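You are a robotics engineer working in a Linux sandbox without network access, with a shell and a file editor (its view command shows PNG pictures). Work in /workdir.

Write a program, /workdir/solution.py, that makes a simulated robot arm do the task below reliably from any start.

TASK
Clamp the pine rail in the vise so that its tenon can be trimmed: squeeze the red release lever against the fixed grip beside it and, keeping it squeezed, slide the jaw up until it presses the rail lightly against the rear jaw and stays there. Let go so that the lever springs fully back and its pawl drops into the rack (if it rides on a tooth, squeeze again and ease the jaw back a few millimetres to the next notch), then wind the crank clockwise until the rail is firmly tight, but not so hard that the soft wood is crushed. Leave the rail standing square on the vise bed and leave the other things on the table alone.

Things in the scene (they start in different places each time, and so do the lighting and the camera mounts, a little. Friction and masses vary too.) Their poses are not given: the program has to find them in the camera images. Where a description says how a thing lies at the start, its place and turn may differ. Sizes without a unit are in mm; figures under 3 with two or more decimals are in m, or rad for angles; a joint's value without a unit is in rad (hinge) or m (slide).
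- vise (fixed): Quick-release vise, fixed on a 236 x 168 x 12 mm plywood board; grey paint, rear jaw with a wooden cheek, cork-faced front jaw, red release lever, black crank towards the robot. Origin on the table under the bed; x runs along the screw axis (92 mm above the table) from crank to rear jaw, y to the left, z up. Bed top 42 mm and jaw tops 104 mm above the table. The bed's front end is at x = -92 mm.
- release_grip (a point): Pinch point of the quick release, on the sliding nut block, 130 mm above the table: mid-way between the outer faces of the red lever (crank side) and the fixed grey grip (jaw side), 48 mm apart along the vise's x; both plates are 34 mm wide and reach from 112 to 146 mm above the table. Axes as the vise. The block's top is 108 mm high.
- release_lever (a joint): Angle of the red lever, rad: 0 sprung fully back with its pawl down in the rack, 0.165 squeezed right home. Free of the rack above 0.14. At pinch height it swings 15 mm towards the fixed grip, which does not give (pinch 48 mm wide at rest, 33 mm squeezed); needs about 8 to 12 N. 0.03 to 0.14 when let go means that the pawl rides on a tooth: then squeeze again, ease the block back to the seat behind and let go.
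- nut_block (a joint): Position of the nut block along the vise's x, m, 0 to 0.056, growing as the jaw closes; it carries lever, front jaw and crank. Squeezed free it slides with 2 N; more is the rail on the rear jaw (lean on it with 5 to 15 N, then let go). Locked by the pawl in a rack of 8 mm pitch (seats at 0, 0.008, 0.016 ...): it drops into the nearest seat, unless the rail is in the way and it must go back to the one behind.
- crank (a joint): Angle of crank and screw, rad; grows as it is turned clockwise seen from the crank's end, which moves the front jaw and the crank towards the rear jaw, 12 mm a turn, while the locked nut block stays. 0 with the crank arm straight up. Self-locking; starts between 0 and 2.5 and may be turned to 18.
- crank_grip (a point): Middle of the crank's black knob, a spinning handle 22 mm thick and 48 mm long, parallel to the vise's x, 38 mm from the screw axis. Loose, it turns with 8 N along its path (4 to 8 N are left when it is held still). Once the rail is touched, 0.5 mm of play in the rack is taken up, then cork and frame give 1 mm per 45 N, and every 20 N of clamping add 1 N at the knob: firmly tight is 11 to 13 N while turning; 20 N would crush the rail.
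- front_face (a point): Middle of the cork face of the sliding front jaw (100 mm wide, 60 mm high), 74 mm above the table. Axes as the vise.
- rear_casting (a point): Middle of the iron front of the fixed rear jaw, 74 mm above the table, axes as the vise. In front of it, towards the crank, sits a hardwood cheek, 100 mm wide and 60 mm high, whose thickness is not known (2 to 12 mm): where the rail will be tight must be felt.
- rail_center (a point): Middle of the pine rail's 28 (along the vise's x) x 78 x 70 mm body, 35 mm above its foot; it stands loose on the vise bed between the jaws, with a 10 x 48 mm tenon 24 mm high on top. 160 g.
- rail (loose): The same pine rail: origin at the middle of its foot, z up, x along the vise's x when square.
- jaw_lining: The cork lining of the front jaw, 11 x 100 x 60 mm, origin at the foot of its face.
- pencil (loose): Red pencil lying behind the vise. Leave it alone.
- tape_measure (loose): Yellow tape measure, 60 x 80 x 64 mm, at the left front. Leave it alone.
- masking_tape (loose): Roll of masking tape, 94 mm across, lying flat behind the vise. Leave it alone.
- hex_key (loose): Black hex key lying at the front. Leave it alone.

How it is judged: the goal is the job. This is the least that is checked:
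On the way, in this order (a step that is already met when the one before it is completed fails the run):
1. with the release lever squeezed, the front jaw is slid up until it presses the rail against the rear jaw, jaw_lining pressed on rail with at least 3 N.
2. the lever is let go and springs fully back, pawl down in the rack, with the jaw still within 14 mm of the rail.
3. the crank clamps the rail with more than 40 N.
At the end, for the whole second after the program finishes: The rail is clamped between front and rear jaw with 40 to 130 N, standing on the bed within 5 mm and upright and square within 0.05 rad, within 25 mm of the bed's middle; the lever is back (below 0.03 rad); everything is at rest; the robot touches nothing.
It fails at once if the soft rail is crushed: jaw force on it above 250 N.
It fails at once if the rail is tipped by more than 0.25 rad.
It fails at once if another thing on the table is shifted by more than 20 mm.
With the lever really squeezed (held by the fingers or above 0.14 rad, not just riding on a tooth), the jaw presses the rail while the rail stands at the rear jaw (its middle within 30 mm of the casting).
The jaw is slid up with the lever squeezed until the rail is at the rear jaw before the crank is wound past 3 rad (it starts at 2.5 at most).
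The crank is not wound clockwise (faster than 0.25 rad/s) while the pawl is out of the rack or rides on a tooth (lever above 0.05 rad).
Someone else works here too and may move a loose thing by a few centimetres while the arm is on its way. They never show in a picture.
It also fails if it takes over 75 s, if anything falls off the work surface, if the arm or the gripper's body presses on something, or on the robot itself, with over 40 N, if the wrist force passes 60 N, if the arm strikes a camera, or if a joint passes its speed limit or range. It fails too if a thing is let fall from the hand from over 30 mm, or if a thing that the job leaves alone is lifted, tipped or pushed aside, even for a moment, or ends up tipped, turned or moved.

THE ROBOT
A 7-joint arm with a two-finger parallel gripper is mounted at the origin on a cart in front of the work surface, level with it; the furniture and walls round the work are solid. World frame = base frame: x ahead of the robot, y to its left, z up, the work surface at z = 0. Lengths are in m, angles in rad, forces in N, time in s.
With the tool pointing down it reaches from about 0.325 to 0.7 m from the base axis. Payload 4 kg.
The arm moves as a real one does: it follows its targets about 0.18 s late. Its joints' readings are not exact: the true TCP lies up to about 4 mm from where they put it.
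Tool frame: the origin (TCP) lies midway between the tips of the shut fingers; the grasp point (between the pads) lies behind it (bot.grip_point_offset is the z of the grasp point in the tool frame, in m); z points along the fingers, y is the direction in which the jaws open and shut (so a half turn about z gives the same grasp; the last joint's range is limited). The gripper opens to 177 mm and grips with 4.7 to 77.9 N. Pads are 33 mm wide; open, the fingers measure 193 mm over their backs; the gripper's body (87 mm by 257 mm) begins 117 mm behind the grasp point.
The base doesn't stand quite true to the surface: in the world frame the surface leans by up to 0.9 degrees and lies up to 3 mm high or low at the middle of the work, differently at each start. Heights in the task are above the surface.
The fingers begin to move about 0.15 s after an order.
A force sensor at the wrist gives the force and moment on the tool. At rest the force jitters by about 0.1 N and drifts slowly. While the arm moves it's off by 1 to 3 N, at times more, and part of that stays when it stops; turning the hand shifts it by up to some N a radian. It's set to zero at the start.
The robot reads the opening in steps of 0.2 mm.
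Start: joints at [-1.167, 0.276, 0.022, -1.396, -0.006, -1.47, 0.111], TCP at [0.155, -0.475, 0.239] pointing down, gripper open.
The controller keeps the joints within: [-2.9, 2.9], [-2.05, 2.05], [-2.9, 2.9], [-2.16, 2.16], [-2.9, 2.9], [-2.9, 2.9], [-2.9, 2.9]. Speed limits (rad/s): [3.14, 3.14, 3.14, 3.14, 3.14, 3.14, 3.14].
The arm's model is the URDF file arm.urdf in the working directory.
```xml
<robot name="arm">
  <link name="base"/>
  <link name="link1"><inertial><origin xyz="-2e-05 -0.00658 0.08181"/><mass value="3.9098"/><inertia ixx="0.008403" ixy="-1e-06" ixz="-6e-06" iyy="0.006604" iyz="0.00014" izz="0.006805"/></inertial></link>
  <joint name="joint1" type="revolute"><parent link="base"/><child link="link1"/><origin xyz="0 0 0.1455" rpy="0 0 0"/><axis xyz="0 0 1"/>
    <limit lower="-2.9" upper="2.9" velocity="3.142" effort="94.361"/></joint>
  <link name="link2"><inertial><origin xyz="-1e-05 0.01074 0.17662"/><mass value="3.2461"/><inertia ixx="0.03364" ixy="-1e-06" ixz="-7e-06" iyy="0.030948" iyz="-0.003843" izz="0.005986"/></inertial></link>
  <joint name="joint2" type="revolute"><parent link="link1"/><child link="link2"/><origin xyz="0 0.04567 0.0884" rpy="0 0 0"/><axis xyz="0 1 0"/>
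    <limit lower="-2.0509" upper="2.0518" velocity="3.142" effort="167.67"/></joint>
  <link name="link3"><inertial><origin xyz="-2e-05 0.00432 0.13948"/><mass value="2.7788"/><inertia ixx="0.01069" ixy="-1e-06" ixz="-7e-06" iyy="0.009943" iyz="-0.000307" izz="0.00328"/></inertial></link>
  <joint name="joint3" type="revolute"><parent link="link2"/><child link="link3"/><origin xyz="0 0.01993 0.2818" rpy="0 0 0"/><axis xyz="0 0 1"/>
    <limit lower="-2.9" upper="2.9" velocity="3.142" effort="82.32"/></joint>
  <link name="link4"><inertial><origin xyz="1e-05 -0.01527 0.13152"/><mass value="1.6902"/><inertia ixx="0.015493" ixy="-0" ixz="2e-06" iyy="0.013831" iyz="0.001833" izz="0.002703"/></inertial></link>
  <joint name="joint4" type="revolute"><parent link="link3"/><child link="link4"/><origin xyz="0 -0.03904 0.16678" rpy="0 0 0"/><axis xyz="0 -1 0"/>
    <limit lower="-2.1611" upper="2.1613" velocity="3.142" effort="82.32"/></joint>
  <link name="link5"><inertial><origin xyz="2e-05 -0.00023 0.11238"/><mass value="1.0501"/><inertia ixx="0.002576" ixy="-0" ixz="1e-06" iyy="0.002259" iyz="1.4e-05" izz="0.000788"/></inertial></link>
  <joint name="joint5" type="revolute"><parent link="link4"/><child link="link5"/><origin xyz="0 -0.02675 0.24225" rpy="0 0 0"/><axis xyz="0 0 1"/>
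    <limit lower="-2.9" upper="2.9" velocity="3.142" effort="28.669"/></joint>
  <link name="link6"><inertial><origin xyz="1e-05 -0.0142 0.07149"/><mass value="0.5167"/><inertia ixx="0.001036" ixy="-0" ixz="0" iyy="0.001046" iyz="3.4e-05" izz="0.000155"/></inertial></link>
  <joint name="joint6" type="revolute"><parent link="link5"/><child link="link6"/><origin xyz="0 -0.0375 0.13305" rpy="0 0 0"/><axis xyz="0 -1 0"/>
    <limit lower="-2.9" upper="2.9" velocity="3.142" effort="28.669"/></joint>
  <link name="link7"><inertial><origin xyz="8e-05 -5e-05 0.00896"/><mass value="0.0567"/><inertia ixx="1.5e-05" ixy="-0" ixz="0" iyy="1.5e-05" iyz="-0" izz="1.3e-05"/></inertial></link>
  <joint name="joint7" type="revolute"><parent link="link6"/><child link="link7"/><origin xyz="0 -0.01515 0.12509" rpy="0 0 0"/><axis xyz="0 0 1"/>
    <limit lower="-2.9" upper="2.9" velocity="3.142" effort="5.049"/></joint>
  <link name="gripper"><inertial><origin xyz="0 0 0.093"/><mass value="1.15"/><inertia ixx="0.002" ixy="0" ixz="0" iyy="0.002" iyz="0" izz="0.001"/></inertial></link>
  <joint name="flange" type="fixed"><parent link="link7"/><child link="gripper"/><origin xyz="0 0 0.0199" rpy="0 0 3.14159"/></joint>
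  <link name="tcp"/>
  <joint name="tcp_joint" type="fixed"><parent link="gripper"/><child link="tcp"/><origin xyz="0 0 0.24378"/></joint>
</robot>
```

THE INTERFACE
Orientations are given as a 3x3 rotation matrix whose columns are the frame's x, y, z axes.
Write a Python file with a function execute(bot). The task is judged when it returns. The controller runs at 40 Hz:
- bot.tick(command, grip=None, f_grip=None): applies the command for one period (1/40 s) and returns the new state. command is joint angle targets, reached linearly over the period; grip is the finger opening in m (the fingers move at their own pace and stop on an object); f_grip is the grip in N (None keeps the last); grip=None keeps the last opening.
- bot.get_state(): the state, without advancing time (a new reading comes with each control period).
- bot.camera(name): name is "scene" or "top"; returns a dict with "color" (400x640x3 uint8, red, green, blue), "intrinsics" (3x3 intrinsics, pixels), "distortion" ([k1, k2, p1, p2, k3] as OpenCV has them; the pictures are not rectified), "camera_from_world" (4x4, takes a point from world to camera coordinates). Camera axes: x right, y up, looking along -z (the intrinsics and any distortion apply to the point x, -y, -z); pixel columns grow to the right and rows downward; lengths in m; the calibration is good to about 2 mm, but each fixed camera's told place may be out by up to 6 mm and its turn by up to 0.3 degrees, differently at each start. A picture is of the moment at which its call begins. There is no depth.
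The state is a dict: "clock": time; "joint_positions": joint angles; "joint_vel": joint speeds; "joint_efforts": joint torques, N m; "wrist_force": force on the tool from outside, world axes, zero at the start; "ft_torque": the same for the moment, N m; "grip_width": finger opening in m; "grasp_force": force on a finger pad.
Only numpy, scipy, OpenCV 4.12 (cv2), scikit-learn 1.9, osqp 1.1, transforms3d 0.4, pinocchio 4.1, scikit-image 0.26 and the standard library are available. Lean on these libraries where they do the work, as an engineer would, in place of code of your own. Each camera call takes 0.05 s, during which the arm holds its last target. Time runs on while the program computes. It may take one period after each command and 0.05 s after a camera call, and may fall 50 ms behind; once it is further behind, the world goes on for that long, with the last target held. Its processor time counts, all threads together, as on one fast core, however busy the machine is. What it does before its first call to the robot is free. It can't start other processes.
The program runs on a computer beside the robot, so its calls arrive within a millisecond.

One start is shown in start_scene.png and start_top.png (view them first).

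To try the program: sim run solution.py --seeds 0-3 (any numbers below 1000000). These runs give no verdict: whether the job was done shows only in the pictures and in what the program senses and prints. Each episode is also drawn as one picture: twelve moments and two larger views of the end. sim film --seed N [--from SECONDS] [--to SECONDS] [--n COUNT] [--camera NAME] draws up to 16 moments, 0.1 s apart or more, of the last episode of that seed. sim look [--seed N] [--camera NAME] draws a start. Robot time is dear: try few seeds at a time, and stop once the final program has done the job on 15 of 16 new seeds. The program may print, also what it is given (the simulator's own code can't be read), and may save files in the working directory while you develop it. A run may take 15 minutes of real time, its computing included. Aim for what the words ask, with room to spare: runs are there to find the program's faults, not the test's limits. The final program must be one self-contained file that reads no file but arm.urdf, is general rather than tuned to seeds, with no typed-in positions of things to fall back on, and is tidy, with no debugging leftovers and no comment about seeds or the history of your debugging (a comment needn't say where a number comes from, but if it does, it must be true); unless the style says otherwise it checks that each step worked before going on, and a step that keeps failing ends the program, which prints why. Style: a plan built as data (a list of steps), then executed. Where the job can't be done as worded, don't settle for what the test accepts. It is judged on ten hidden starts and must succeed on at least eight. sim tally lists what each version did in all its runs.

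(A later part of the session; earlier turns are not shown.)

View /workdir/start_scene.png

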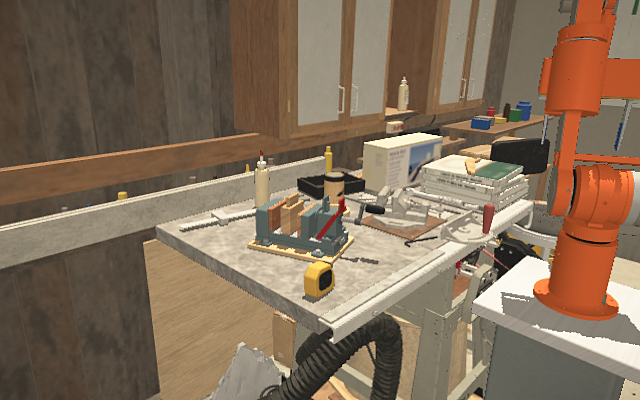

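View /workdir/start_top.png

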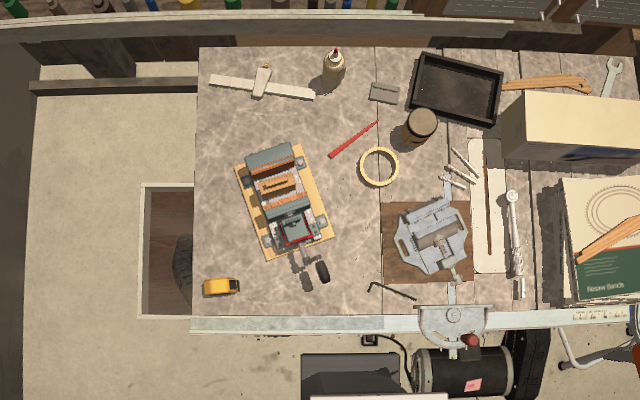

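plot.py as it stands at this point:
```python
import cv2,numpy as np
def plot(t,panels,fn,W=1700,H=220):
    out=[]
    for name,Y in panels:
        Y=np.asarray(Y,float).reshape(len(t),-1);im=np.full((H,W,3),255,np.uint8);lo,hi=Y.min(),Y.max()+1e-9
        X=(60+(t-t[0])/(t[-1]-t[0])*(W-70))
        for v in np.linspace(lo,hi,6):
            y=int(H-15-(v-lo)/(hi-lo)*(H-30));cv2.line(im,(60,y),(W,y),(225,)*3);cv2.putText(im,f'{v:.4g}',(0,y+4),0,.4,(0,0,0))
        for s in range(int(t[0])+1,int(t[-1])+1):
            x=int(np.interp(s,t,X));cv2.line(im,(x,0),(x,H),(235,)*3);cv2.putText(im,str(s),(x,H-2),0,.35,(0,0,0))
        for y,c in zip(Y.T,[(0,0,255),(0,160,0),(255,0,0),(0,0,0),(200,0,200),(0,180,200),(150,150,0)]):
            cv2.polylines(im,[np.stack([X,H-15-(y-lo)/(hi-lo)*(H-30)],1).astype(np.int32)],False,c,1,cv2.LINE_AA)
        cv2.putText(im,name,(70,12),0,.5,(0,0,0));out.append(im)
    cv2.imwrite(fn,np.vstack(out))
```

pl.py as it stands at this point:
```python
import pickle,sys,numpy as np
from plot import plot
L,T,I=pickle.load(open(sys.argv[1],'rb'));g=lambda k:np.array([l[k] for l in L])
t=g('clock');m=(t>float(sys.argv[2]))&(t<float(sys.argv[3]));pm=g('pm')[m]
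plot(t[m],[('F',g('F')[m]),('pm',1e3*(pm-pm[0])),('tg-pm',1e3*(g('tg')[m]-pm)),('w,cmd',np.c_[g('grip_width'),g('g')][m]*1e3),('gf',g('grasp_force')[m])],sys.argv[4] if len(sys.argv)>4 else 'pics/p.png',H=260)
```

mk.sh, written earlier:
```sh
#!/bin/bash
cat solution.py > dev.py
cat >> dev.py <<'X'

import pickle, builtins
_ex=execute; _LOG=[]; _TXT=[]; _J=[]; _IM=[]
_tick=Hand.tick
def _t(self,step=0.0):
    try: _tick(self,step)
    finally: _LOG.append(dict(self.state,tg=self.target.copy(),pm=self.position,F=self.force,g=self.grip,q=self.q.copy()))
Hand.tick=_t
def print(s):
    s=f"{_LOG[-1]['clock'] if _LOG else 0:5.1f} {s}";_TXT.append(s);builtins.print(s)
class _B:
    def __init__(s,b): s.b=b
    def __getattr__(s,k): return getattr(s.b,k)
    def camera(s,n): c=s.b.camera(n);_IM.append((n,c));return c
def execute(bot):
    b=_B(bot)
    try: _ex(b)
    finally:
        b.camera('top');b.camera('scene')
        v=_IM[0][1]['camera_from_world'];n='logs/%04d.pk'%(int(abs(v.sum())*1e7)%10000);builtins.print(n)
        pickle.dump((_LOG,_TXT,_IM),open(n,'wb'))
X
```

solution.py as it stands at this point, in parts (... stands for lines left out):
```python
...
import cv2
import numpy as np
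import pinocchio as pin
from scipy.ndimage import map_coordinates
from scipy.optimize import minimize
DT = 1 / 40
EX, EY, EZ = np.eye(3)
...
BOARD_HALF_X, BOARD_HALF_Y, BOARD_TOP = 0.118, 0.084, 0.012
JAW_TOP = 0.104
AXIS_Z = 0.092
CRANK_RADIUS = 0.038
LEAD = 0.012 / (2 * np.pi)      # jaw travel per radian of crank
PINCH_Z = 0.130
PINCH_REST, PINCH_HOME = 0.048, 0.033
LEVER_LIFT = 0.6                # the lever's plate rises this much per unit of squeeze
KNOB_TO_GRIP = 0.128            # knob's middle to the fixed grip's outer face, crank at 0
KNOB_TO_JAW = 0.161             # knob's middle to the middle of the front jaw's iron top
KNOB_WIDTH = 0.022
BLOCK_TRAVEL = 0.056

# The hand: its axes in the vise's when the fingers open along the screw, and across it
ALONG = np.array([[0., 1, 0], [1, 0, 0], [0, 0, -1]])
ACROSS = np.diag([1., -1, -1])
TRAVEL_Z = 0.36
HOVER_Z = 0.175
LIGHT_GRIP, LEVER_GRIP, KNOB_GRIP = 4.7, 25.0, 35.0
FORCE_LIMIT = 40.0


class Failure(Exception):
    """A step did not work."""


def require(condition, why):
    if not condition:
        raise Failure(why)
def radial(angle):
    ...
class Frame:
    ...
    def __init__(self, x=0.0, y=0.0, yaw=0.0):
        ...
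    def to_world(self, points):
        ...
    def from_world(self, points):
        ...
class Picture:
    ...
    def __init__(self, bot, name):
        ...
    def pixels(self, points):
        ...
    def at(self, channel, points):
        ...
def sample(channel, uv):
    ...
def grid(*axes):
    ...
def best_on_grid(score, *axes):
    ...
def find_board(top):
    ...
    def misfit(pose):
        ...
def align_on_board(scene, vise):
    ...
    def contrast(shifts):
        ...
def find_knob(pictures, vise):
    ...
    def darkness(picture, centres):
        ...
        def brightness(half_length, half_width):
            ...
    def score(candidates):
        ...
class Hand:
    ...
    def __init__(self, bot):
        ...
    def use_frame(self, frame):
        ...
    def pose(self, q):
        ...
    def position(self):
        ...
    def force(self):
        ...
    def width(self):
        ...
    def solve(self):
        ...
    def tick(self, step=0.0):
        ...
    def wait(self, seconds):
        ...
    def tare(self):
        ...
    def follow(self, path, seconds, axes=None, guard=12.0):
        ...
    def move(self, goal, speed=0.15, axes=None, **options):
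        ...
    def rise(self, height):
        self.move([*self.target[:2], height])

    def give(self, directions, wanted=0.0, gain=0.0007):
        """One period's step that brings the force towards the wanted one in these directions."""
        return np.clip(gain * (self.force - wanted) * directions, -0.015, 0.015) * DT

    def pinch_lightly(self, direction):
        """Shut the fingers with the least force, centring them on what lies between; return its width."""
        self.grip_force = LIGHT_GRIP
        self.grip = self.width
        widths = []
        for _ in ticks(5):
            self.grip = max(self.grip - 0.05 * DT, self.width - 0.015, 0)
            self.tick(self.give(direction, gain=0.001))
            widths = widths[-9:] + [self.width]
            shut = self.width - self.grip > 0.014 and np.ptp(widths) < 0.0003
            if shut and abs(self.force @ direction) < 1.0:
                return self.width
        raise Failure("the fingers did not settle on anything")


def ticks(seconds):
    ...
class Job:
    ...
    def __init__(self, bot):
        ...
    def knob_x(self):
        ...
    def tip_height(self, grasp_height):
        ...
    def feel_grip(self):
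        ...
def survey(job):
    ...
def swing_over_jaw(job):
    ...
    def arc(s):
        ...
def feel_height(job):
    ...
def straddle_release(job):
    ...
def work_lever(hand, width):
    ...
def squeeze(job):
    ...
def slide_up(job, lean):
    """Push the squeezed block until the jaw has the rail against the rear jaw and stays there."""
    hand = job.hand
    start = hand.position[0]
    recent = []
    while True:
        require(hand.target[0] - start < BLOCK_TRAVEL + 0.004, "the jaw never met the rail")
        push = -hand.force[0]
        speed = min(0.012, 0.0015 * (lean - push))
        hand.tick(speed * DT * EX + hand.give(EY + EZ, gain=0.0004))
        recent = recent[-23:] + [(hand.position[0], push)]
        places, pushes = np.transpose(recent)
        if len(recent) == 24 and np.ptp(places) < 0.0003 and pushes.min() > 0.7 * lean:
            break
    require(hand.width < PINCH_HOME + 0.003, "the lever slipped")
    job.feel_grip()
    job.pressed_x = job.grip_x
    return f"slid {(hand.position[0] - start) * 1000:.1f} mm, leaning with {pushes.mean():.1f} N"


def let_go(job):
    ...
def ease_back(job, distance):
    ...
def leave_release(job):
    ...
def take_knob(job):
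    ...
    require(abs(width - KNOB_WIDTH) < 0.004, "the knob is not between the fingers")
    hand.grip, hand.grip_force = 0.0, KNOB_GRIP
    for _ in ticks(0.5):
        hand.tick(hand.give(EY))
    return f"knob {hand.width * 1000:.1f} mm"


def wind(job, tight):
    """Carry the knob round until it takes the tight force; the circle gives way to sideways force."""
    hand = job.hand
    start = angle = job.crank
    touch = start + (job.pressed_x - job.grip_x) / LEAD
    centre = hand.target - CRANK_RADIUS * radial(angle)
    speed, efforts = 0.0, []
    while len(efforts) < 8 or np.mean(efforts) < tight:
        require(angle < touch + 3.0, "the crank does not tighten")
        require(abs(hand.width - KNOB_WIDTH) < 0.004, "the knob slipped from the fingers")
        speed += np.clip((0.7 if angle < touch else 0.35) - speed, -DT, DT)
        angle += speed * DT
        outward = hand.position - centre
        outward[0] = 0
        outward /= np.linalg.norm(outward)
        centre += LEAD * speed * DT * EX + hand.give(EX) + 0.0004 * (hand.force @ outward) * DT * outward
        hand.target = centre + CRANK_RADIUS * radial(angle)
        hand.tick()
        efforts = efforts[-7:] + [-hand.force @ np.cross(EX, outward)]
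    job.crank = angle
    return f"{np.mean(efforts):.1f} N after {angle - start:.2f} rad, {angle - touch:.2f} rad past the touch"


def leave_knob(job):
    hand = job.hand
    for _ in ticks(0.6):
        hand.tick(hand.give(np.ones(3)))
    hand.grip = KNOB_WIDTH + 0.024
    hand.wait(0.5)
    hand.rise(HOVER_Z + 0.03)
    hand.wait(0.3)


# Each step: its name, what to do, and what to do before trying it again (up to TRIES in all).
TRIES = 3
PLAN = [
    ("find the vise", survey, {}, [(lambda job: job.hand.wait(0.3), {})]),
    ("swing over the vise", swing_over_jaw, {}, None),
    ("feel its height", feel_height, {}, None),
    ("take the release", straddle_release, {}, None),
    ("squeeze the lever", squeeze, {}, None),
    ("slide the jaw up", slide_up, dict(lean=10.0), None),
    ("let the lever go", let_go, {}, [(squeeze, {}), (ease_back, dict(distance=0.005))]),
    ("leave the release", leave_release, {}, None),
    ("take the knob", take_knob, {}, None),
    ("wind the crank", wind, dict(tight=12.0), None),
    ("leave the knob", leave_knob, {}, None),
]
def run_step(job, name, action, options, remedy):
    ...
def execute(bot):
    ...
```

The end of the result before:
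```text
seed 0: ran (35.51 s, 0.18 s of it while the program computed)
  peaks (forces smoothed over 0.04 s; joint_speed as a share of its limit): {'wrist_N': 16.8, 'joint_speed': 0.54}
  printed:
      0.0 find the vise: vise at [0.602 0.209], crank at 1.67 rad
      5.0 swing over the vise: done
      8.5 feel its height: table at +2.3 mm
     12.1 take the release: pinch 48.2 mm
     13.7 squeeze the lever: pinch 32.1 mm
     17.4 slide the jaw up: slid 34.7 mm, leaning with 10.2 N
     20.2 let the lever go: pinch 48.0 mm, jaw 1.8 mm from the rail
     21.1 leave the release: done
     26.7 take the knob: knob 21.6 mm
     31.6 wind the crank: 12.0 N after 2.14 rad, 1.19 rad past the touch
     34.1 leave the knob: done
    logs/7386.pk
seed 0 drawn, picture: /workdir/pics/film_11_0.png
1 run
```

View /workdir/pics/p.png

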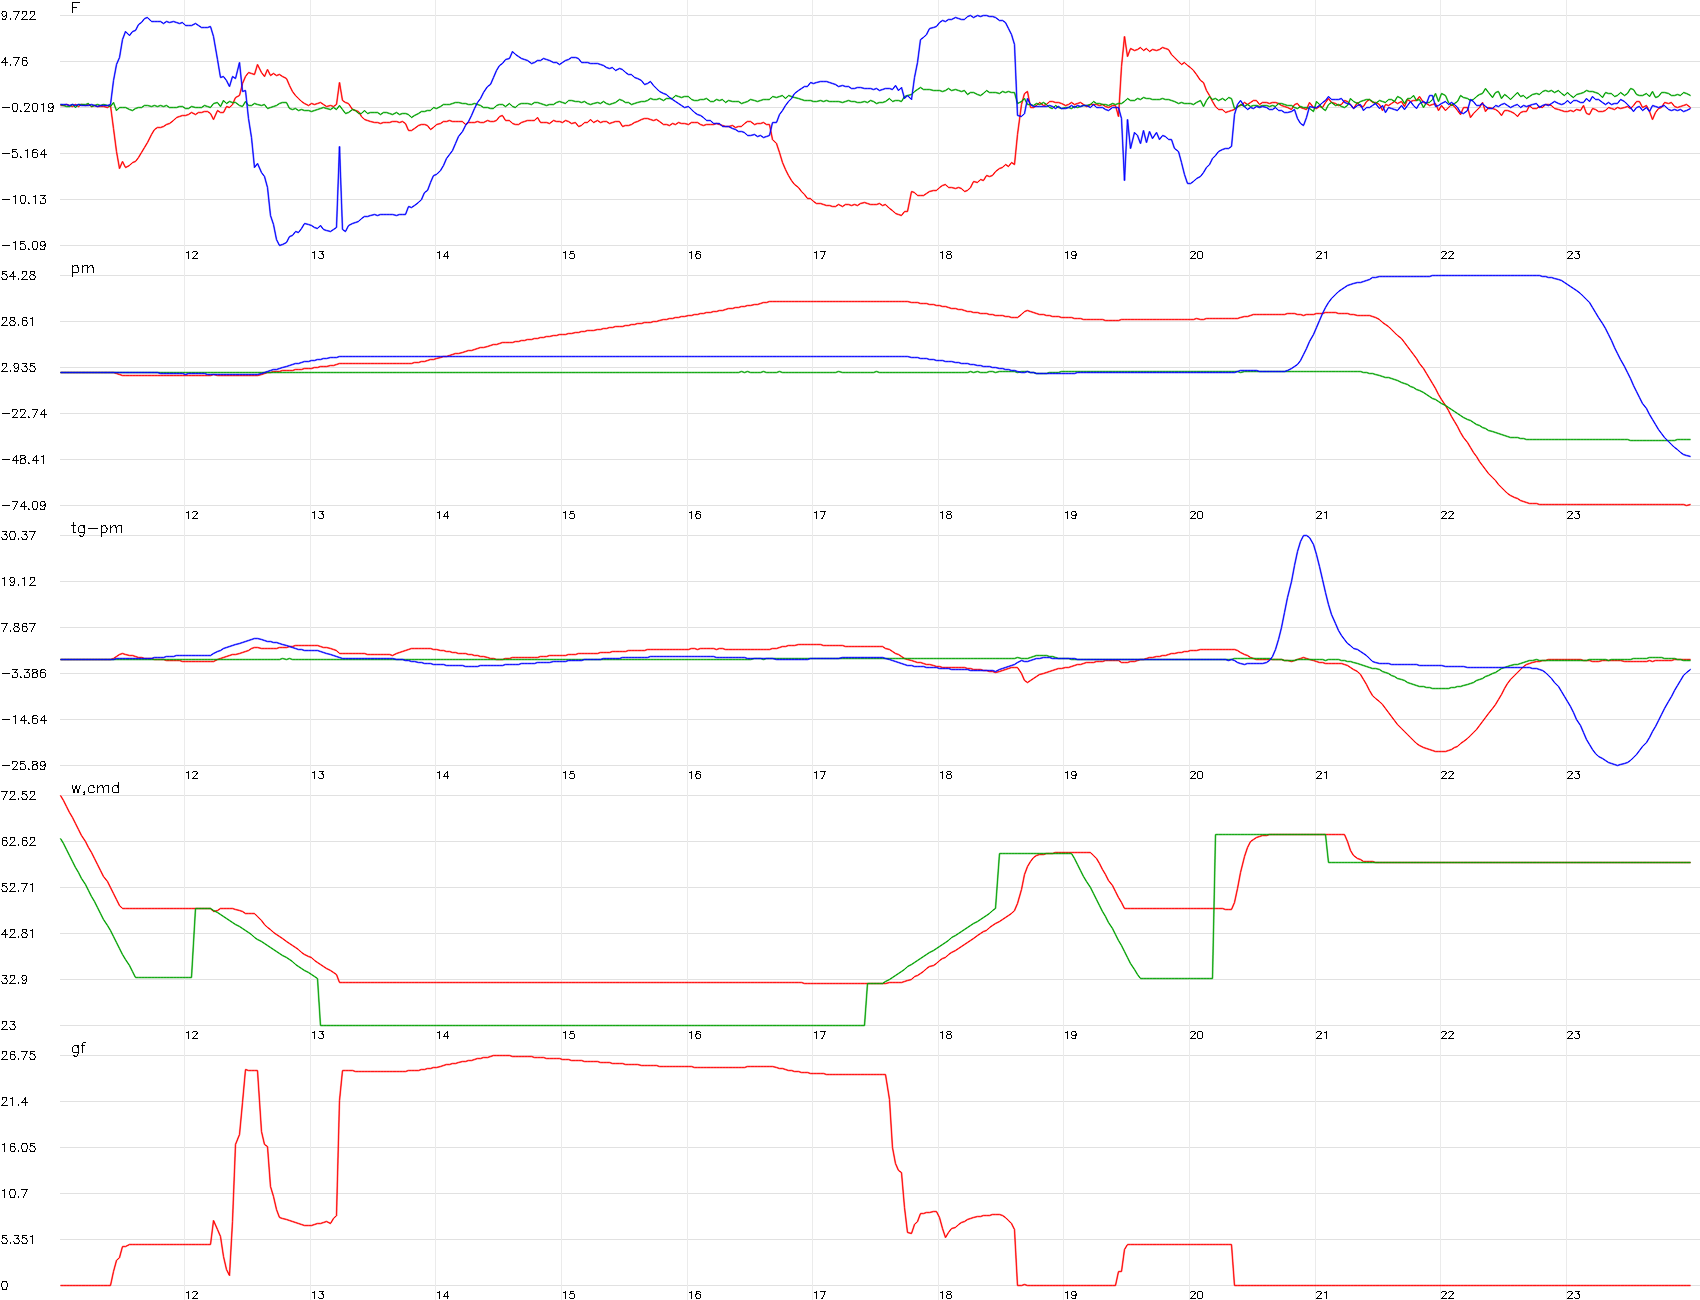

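```bash
cd /workdir; cat > pw.py <<'E'
import pickle,sys,numpy as np,re
from plot import plot
import cv2
ims=[]
for fn in sys.argv[1:]:
    L,T,I=pickle.load(open(fn,'rb'));g=lambda k:np.array([l[k] for l in L])
    tt=lambda s:[float(x.split()[0]) for x in T if s in x][-1]
    try: t0,t1=tt('take the knob'),tt('wind the crank')
    except IndexError: continue
    t=g('clock');m=(t>t0)&(t<t1+.6);pm=g('pm')[m];F=g('F')[m]
    a0=float(re.search(r'crank at (\S+)',' '.join(T)).group(1))
    from scipy.optimize import least_squares
    c0=pm[0,1:]-.038*np.array([-np.sin(a0),np.cos(a0)])
    c=least_squares(lambda c:np.linalg.norm(pm[:,1:]-c,axis=1)-.038,c0).x
    d=pm[:,1:]-c;a=np.unwrap(np.arctan2(-d[:,0],d[:,1]))
    ft=F[:,1]*np.cos(a)+F[:,2]*np.sin(a);fr=-F[:,1]*np.sin(a)+F[:,2]*np.cos(a)
    print(fn,'vision',a0,'fit',a[0].round(2),'turned',(a[-1]-a[0]).round(2),'centre err',((c-c0)*1e3).round(1))
    plot(t[m],[(fn+' tang, rad, ax, 5*angle turned, 10*speed',np.c_[ft,fr,F[:,0],(a-a[0])*5%15,np.gradient(a)*400])],'pics/p.png',W=900,H=330)
    ims.append(cv2.imread('pics/p.png'))
if len(ims)%2: ims.append(ims[0]*0)
cv2.imwrite('pics/p.png',np.vstack([np.hstack(ims[i:i+2]) for i in range(0,len(ims),2)]))
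E
python pw.py logs/7386.pk
```

View /workdir/pics/p.png

View /workdir/pics/film_11_0.png

```text
logs/7386.pk vision 1.67 fit 1.63 turned 1.7 centre err [-0.  -1.4]
```

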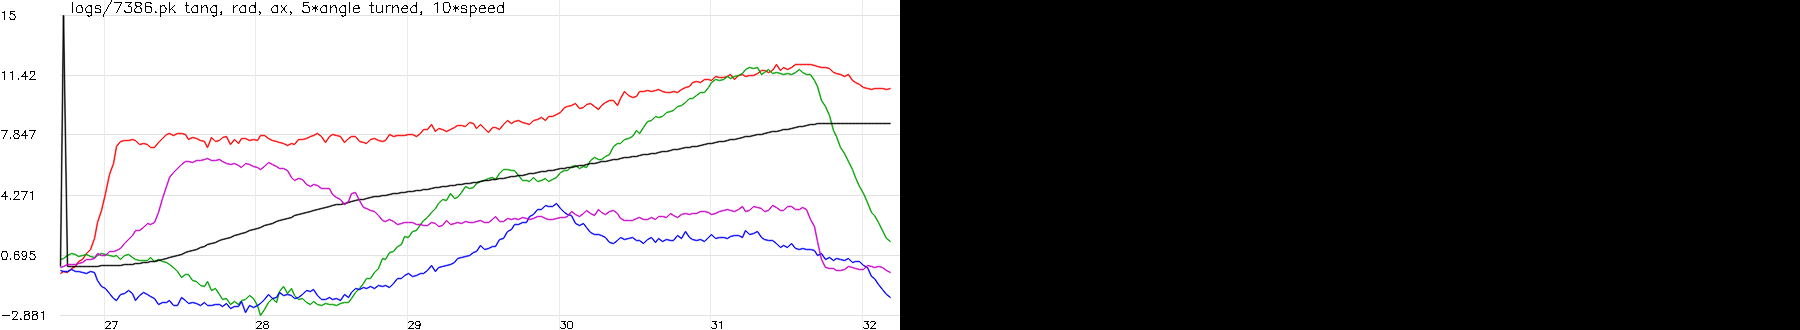

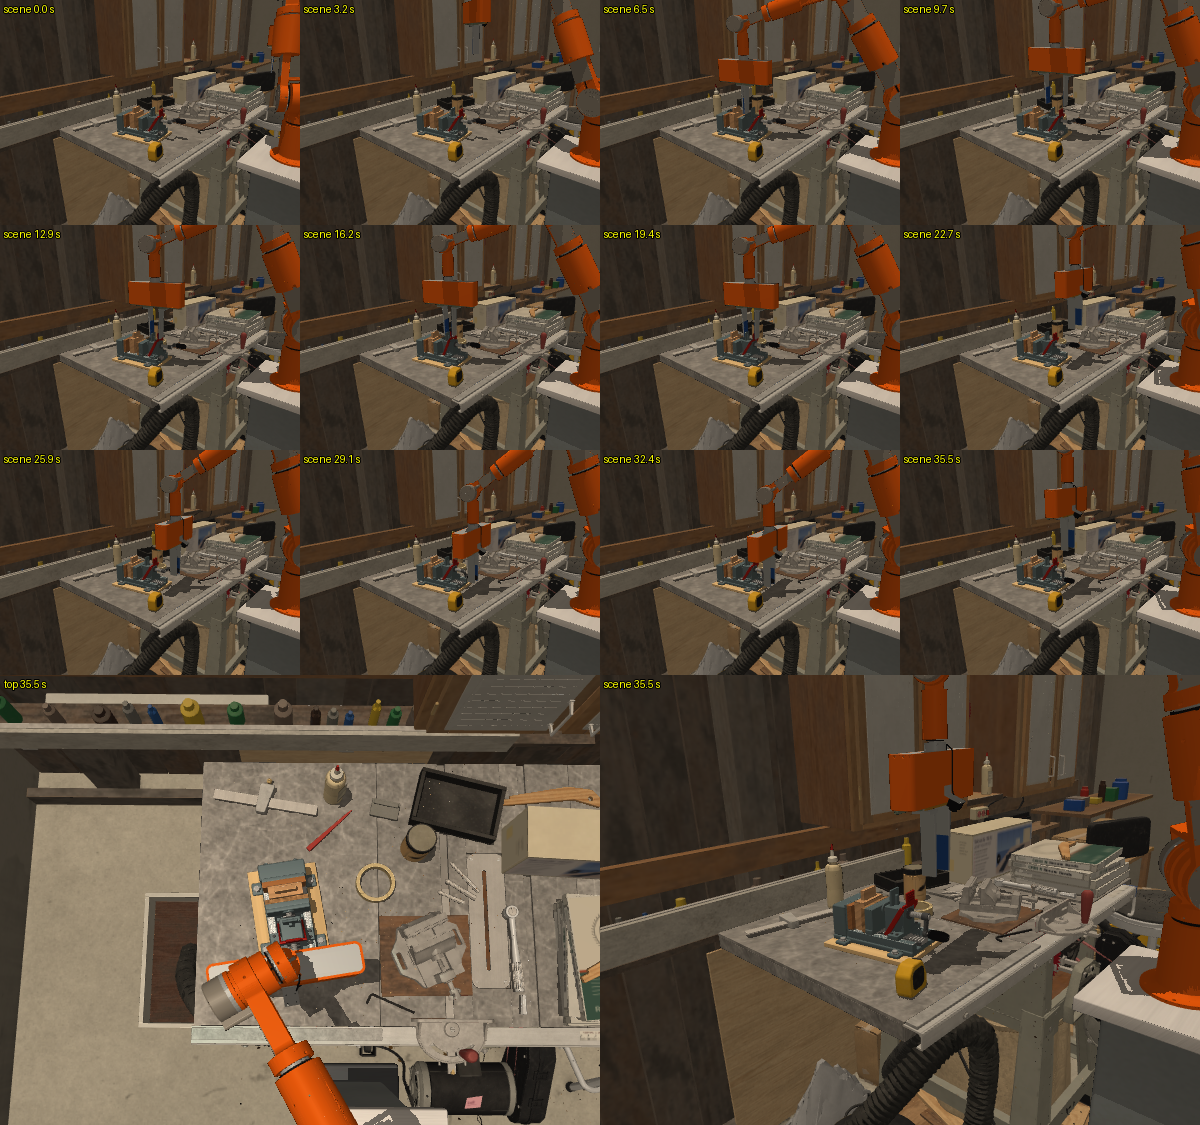

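```bash
cd /workdir; python pl.py logs/7386.pk 24.2 33; python - <<'E'
import pickle,numpy as np
L,T,I=pickle.load(open('logs/7386.pk','rb'));g=lambda k:np.array([l[k] for l in L])
t=g('clock');e=np.roll(g('tg'),7,0)-g('pm');F=g('F')
for i in np.where((t>26.5)&(t<32.6))[0][::10]: print(t[i].round(2),(e[i]*1e3).round(1),F[i].round(1),(g('pm')[i]*1e3).round(1),((np.roll(g('q'),7,0)-g('joint_positions'))[i]*1e3).round(1),g('q')[i].round(2) if i%7==0 else '')
E
```

View /workdir/pics/p.png

```text
26.51 [ 0.   0.5 -0. ] [-0.3  0.1 -0.2] [-160.3  -36.4   73.1] [ 0.3 -0.   0.2  0.   0.7  0.3  0.6] 
26.76 [ 0.   0.5 -0. ] [-0.3 -0.6 -0.4] [-160.3  -36.4   73.1] [ 0.3 -0.   0.2  0.   0.6  0.3  0.3] 
27.01 [ 0.   0.5 -0.3] [-1.3 -1.1  4.3] [-160.3  -36.4   72.7] [ 0.2  0.4  0.3 -0.2  0.7  0.9 -0. ] 
27.26 [-0.6  0.7 -1.9] [-1.6 -1.1  7.2] [-159.7  -36.2   71.3] [ 0.4  3.3  0.5 -0.8  1.3  1.6 -0.1] [ 0.46  0.36 -0.04 -1.78  0.02 -1.01  0.25]
27.51 [-0.8  1.6 -3.2] [-1.8 -1.   7.9] [-159.4  -35.7   67.5] [ 2.2  6.2  0.6 -0.7  1.4  2.4  0.4] 
27.76 [-1.1  2.8 -3.5] [-2.3 -1.1  7.6] [-159.1  -34.1   61.7] [ 4.3  6.5  0.5 -0.9  2.4  2.8  1. ] 
28.01 [-1.5  4.3 -3.6] [-2.3 -1.7  7.7] [-158.9  -31.8   56.4] [ 5.9  6.6  0.6 -0.8  4.8  3.1  1. ] 
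28.26 [-1.8  6.1 -3.6] [-1.9 -3.1  6.8] [-158.6  -28.7   51.8] [ 7.2  6.4  2.1 -0.8  6.1  3.1  1.5] 
28.51 [-1.9  8.6 -3.8] [-1.9 -4.   7.1] [-158.5  -25.7   48.3] [ 7.4  6.5  6.4 -0.6  6.5  3.6  2.9] 
28.76 [-1.8 10.9 -3.7] [-1.2 -5.5  5.3] [-158.6  -22.8   45.8] [8.3 6.3 9.  0.1 7.8 3.8 3.8] 
29.01 [-1.8 12.2 -3.3] [-0.4 -7.4  3.1] [-158.7  -20.6   44.3] [8.9 5.6 9.8 0.7 9.1 3.4 3.6] [ 0.5   0.39 -0.01 -1.8   0.01 -0.95  0.32]
29.26 [-1.8 13.3 -3. ] [ 0.1 -8.9  0.9] [-158.6  -18.6   43.1] [ 9.6  5.2 10.6  1.3 10.1  3.1  3.7] 
29.51 [-1.7 14.1 -2.6] [ 1.  -9.7 -0.7] [-158.6  -16.4   41.9] [10.2  4.9 11.1  2.3 10.9  2.5  3.7] 
29.76 [-1.4 14.9 -2.1] [ 2.6 -9.9 -1.2] [-158.5  -14.    40.7] [10.5  4.7 11.4  3.9 11.6  1.3  3.8] 
30.01 [-0.9 15.4 -1.5] [  3.5 -10.6  -2.2] [-158.5  -11.5   39.6] [10.8  4.7 11.6  5.9 12.   0.1  3.8] 
30.26 [-0.3 15.7 -0.9] [  1.9 -10.7  -3.7] [-158.4   -8.6   38.8] [10.9  4.3 11.7  7.6 11.7 -0.8  3.9] 
30.51 [ 0.2 16.  -0.3] [  1.6 -11.5  -6.1] [-158.3   -5.8   38.2] [10.9  3.8 11.8  8.8 11.5 -1.4  3.9] 
30.76 [ 0.6 16.2  0.2] [  1.6 -11.5  -8. ] [-158.3   -3.    37.9] [11.1  3.3 11.8  9.6 11.4 -1.4  4. ] [ 0.53  0.41  0.   -1.78 -0.   -0.95  0.37]
31.01 [ 1.  16.3  0.7] [  1.9 -11.5 -10.5] [-1.582e+02 -1.000e-01  3.770e+01] [11.1  2.8 11.6 10.2 11.1 -1.6  4. ] 
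31.26 [ 1.4 16.1  1.1] [  1.9 -10.9 -12.4] [-158.2    3.1   37.7] [11.   2.4 11.3 10.8 10.6 -1.6  3.9] 
31.51 [ 1.8 15.7  1.4] [  1.1 -10.1 -12.9] [-158.     6.3   37.9] [10.7  2.2 10.9 11.3 10.  -1.5  4. ] 
31.76 [ 2.2 16.   2. ] [  0.4  -9.8 -11.7] [-158.     8.8   38.2] [11.4  1.9 10.7 12.7  9.5 -2.5  5.4] 
32.01 [ 2.3 14.4  0.2] [ 0.1 -9.6 -6.3] [-158.     8.8   37.7] [ 8.9  3.3  9.6  9.1 10.1  3.2  1.6] 
32.26 [ 2.3 12.7 -0.9] [-2.9 -9.3 -3.1] [-157.9    8.7   37.5] [ 6.8  4.1  8.5  6.6 10.5  6.5  0.5] 
32.51 [ 0.7  1.7 -0.8] [ 0.2 -0.1 -0.5] [-156.5   19.    37.2] [ 1.5  4.2 -0.5  4.4  2.7 -1.1 -2.5] [ 0.54  0.42  0.   -1.78 -0.   -0.95  0.38]
```

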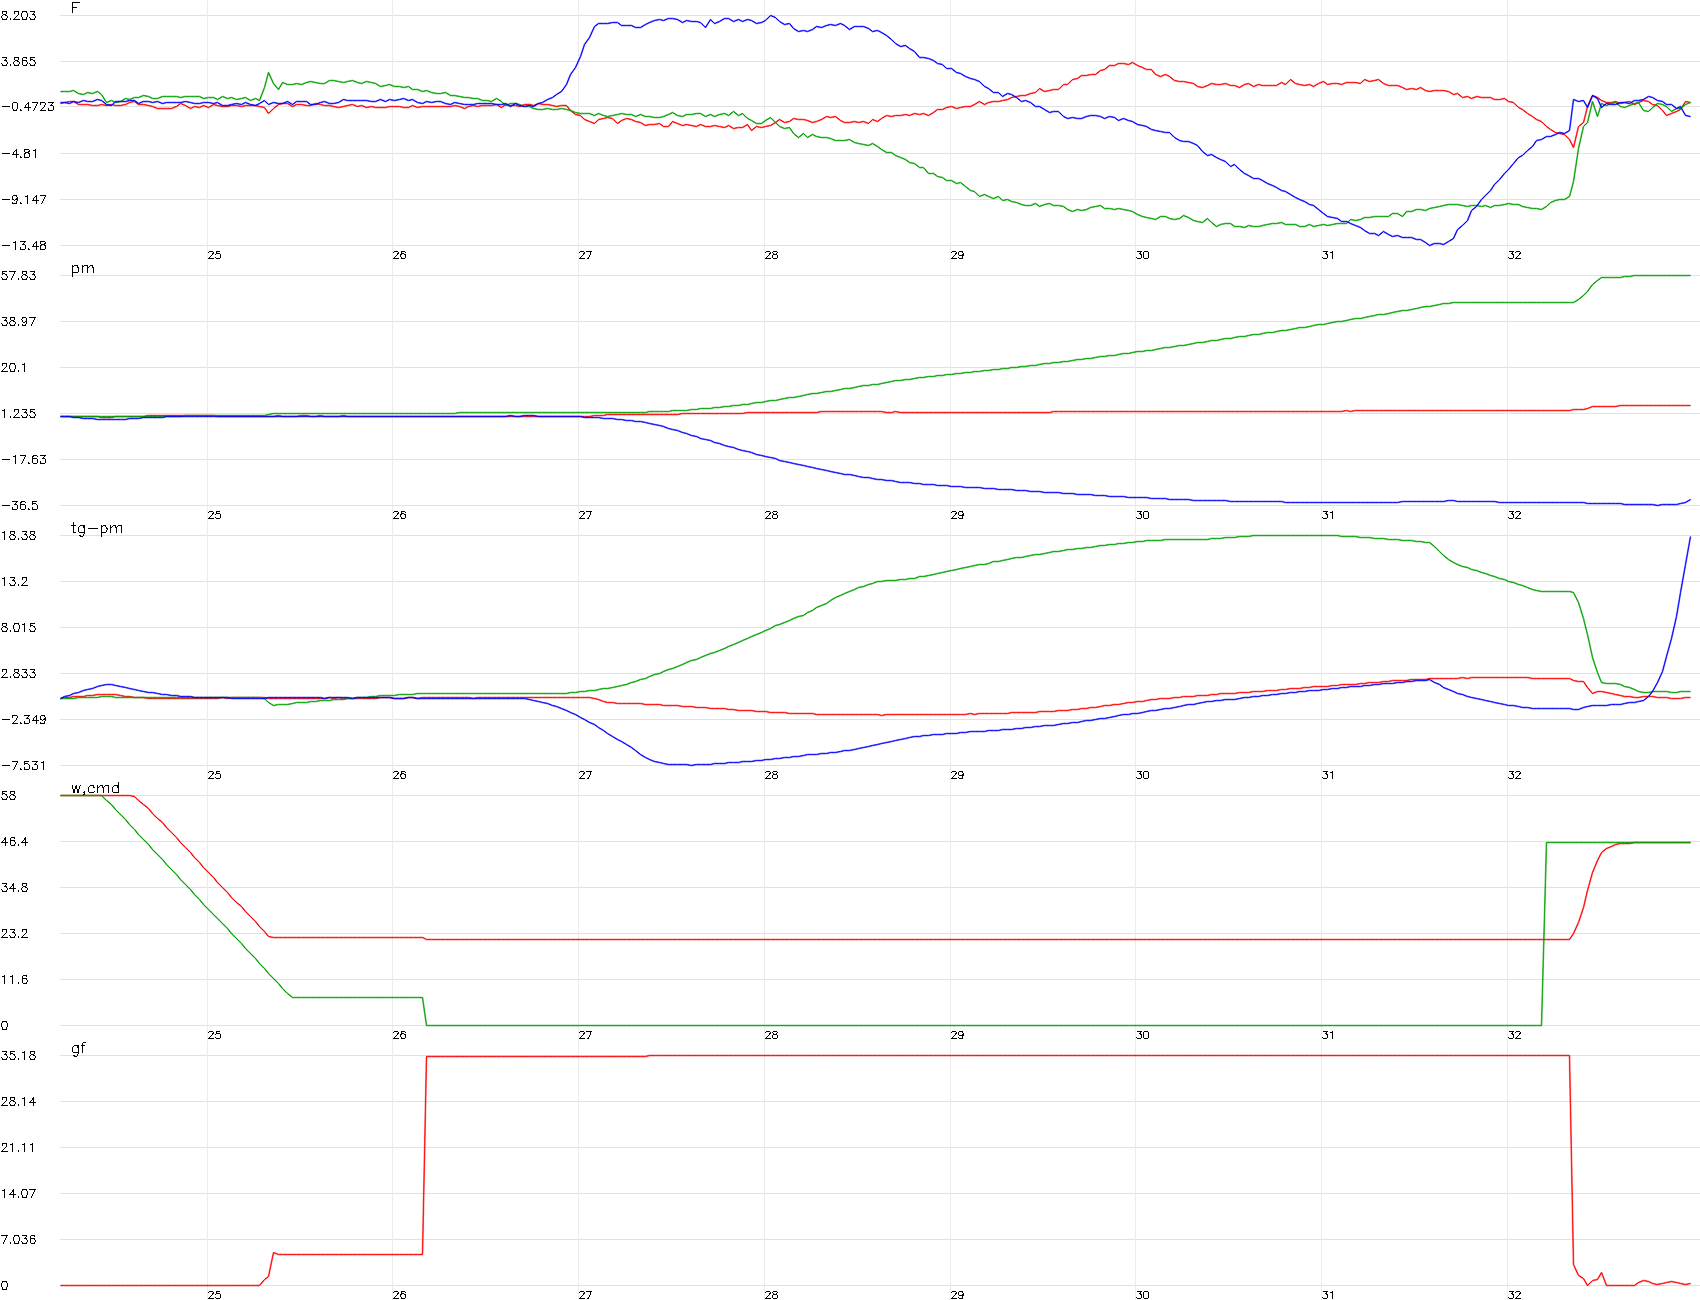

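```bash
cd /workdir; python - <<'E'
s=open('solution.py').read()
def rep(a,b):
    global s
    assert a in s,a
    s=s.replace(a,b)
rep('''FORCE_LIMIT = 40.0
''','''FORCE_LIMIT = 40.0
LAG = 0.18
COMPLIANCE = np.array([0.0005, 0.0011, 0.00025])    # how far the arm yields, m per N
''')
a=s.index("    def give(");b=s.index("    def pinch_lightly")
s=s[:a]+'''    def give(self, *directions, rate=1.6):
        """One period's step that lets the force in these directions die away."""
        force = sum((self.force @ direction) * direction for direction in directions)
        return np.clip(rate * COMPLIANCE * force, -0.02, 0.02) * DT

'''+s[b:]
rep("self.give(direction, gain=0.001)","self.give(direction, rate=2.2)")
rep("hand.give(EY + EZ, gain=0.0004)","hand.give(EY, EZ)")
a=s.index("def wind(");b=s.index("# Each step:")
s=s[:a]+'''def wind(job, tight):
    """Carry the knob round, giving way to any force across its path, until it takes the tight force."""
    hand = job.hand
    start = job.crank
    touch = start + (job.pressed_x - job.grip_x) / LEAD
    centre = hand.position - CRANK_RADIUS * radial(start)
    speed, effort, efforts = 0.0, 0.0, []
    while effort < tight:
        require(job.crank < touch + 2.2, "the crank does not tighten")
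        require(abs(hand.width - KNOB_WIDTH) < 0.004, "the knob slipped from the fingers")
        arm = hand.position - centre
        turned = np.arctan2(arm @ radial(job.crank + np.pi / 2), arm @ radial(job.crank))
        job.crank += turned
        outward, onward = radial(job.crank), radial(job.crank + np.pi / 2)
        efforts = efforts[-9:] + [-hand.force @ onward]
        effort = np.mean(efforts)
        speed += np.clip((0.6 if job.crank < touch - 0.3 else 0.35) - speed, -DT, DT)
        advance = speed * DT * (CRANK_RADIUS * radial(job.crank + speed * LAG + np.pi / 2) + LEAD * EX)
        swing_of_load = -COMPLIANCE * effort * turned * outward
        hand.tick(advance + swing_of_load + hand.give(EX, outward))
    return f"{effort:.1f} N after {job.crank - start:.2f} rad, {job.crank - touch:.2f} rad past the touch"


def leave_knob(job):
    hand = job.hand
    for _ in ticks(1.2):
        hand.tick(hand.give(EX, EY, EZ, rate=2.2))
    hand.grip = KNOB_WIDTH + 0.024
    hand.wait(0.5)
    hand.rise(HOVER_Z + 0.03)
    hand.wait(0.3)


'''+s[b:]
open('solution.py','w').write(s)
E
./mk.sh; rm logs/*; sim run dev.py --seeds 1-4; python pw.py logs/*.pk
```

View /workdir/pics/p.png

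```text
seed 1: ran (3.8 s, 0.2 s of it while the program computed)
  peaks (forces smoothed over 0.04 s; joint_speed as a share of its limit): {'wrist_N': 4.37, 'joint_speed': 0.82}
  printed:
      0.0 find the vise: vise at [0.606 0.28 ], crank at 0.78 rad
      2.4 Stopped, could not swing over the vise: the arm cannot follow its path
    logs/6896.pk
seed 2: ran (37.3 s, 0.2 s of it while the program computed)
  peaks (forces smoothed over 0.04 s; joint_speed as a share of its limit): {'wrist_N': 15.49, 'joint_speed': 0.55}
  printed:
      0.0 find the vise: vise at [0.59 0.31], crank at 2.07 rad
      5.0 swing over the vise: done
      8.8 feel its height: table at -0.0 mm
     12.5 take the release: pinch 48.2 mm
     14.1 squeeze the lever: pinch 31.9 mm
     18.5 slide the jaw up: slid 42.3 mm, leaning with 9.7 N
     21.3 let the lever go: pinch 48.0 mm, jaw 2.6 mm from the rail
     22.2 leave the release: done
     27.4 take the knob: knob 21.6 mm
     32.9 wind the crank: 12.0 N after 1.96 rad, 0.61 rad past the touch
     35.9 leave the knob: done
    logs/5149.pk
seed 3: ran (37.39 s, 0.19 s of it while the program computed)
  peaks (forces smoothed over 0.04 s; joint_speed as a share of its limit): {'wrist_N': 20.31, 'joint_speed': 0.57}
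  printed:
      0.0 find the vise: vise at [0.611 0.2  ], crank at 0.24 rad
      5.0 swing over the vise: done
      9.2 feel its height: table at -3.3 mm
     13.0 take the release: pinch 48.2 mm
     14.6 squeeze the lever: pinch 32.1 mm
     19.0 slide the jaw up: slid 41.9 mm, leaning with 9.9 N
     21.7 let the lever go: pinch 48.2 mm, jaw 1.7 mm from the rail
     22.6 leave the release: done
     27.6 take the knob: knob 21.6 mm
     33.0 wind the crank: 12.0 N after 1.81 rad, 0.91 rad past the touch
     36.0 leave the knob: done
    logs/8651.pk
seed 4: ran (36.69 s, 0.19 s of it while the program computed)
  peaks (forces smoothed over 0.04 s; joint_speed as a share of its limit): {'wrist_N': 20.97, 'joint_speed': 0.54}
  printed:
      0.0 find the vise: vise at [0.582 0.212], crank at 2.09 rad
      5.0 swing over the vise: done
      8.4 feel its height: table at +2.7 mm
     12.4 take the release: pinch 48.2 mm
     14.0 squeeze the lever: pinch 32.5 mm
     18.2 slide the jaw up: slid 41.0 mm, leaning with 10.1 N
     20.5 let the lever go: pinch 48.2 mm, jaw 1.7 mm from the rail
     21.4 leave the release: done
     26.6 take the knob: knob 21.6 mm
     32.3 wind the crank: 12.1 N after 1.93 rad, 1.05 rad past the touch
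     35.3 leave the knob: done
    logs/4525.pk
seed 1 drawn, picture: /workdir/pics/film_15_1.png
seed 2 drawn, picture: /workdir/pics/film_15_2.png
seed 3 drawn, picture: /workdir/pics/film_15_3.png
seed 4 drawn, picture: /workdir/pics/film_15_4.png
4 run
logs/4525.pk vision 2.09 fit 2.12 turned 1.94 centre err [-0.6  0.7]
logs/5149.pk vision 2.07 fit 2.01 turned 2.07 centre err [ 1.  -2.2]
logs/8651.pk vision 0.24 fit 0.22 turned 1.87 centre err [-0.6 -0.3]
```

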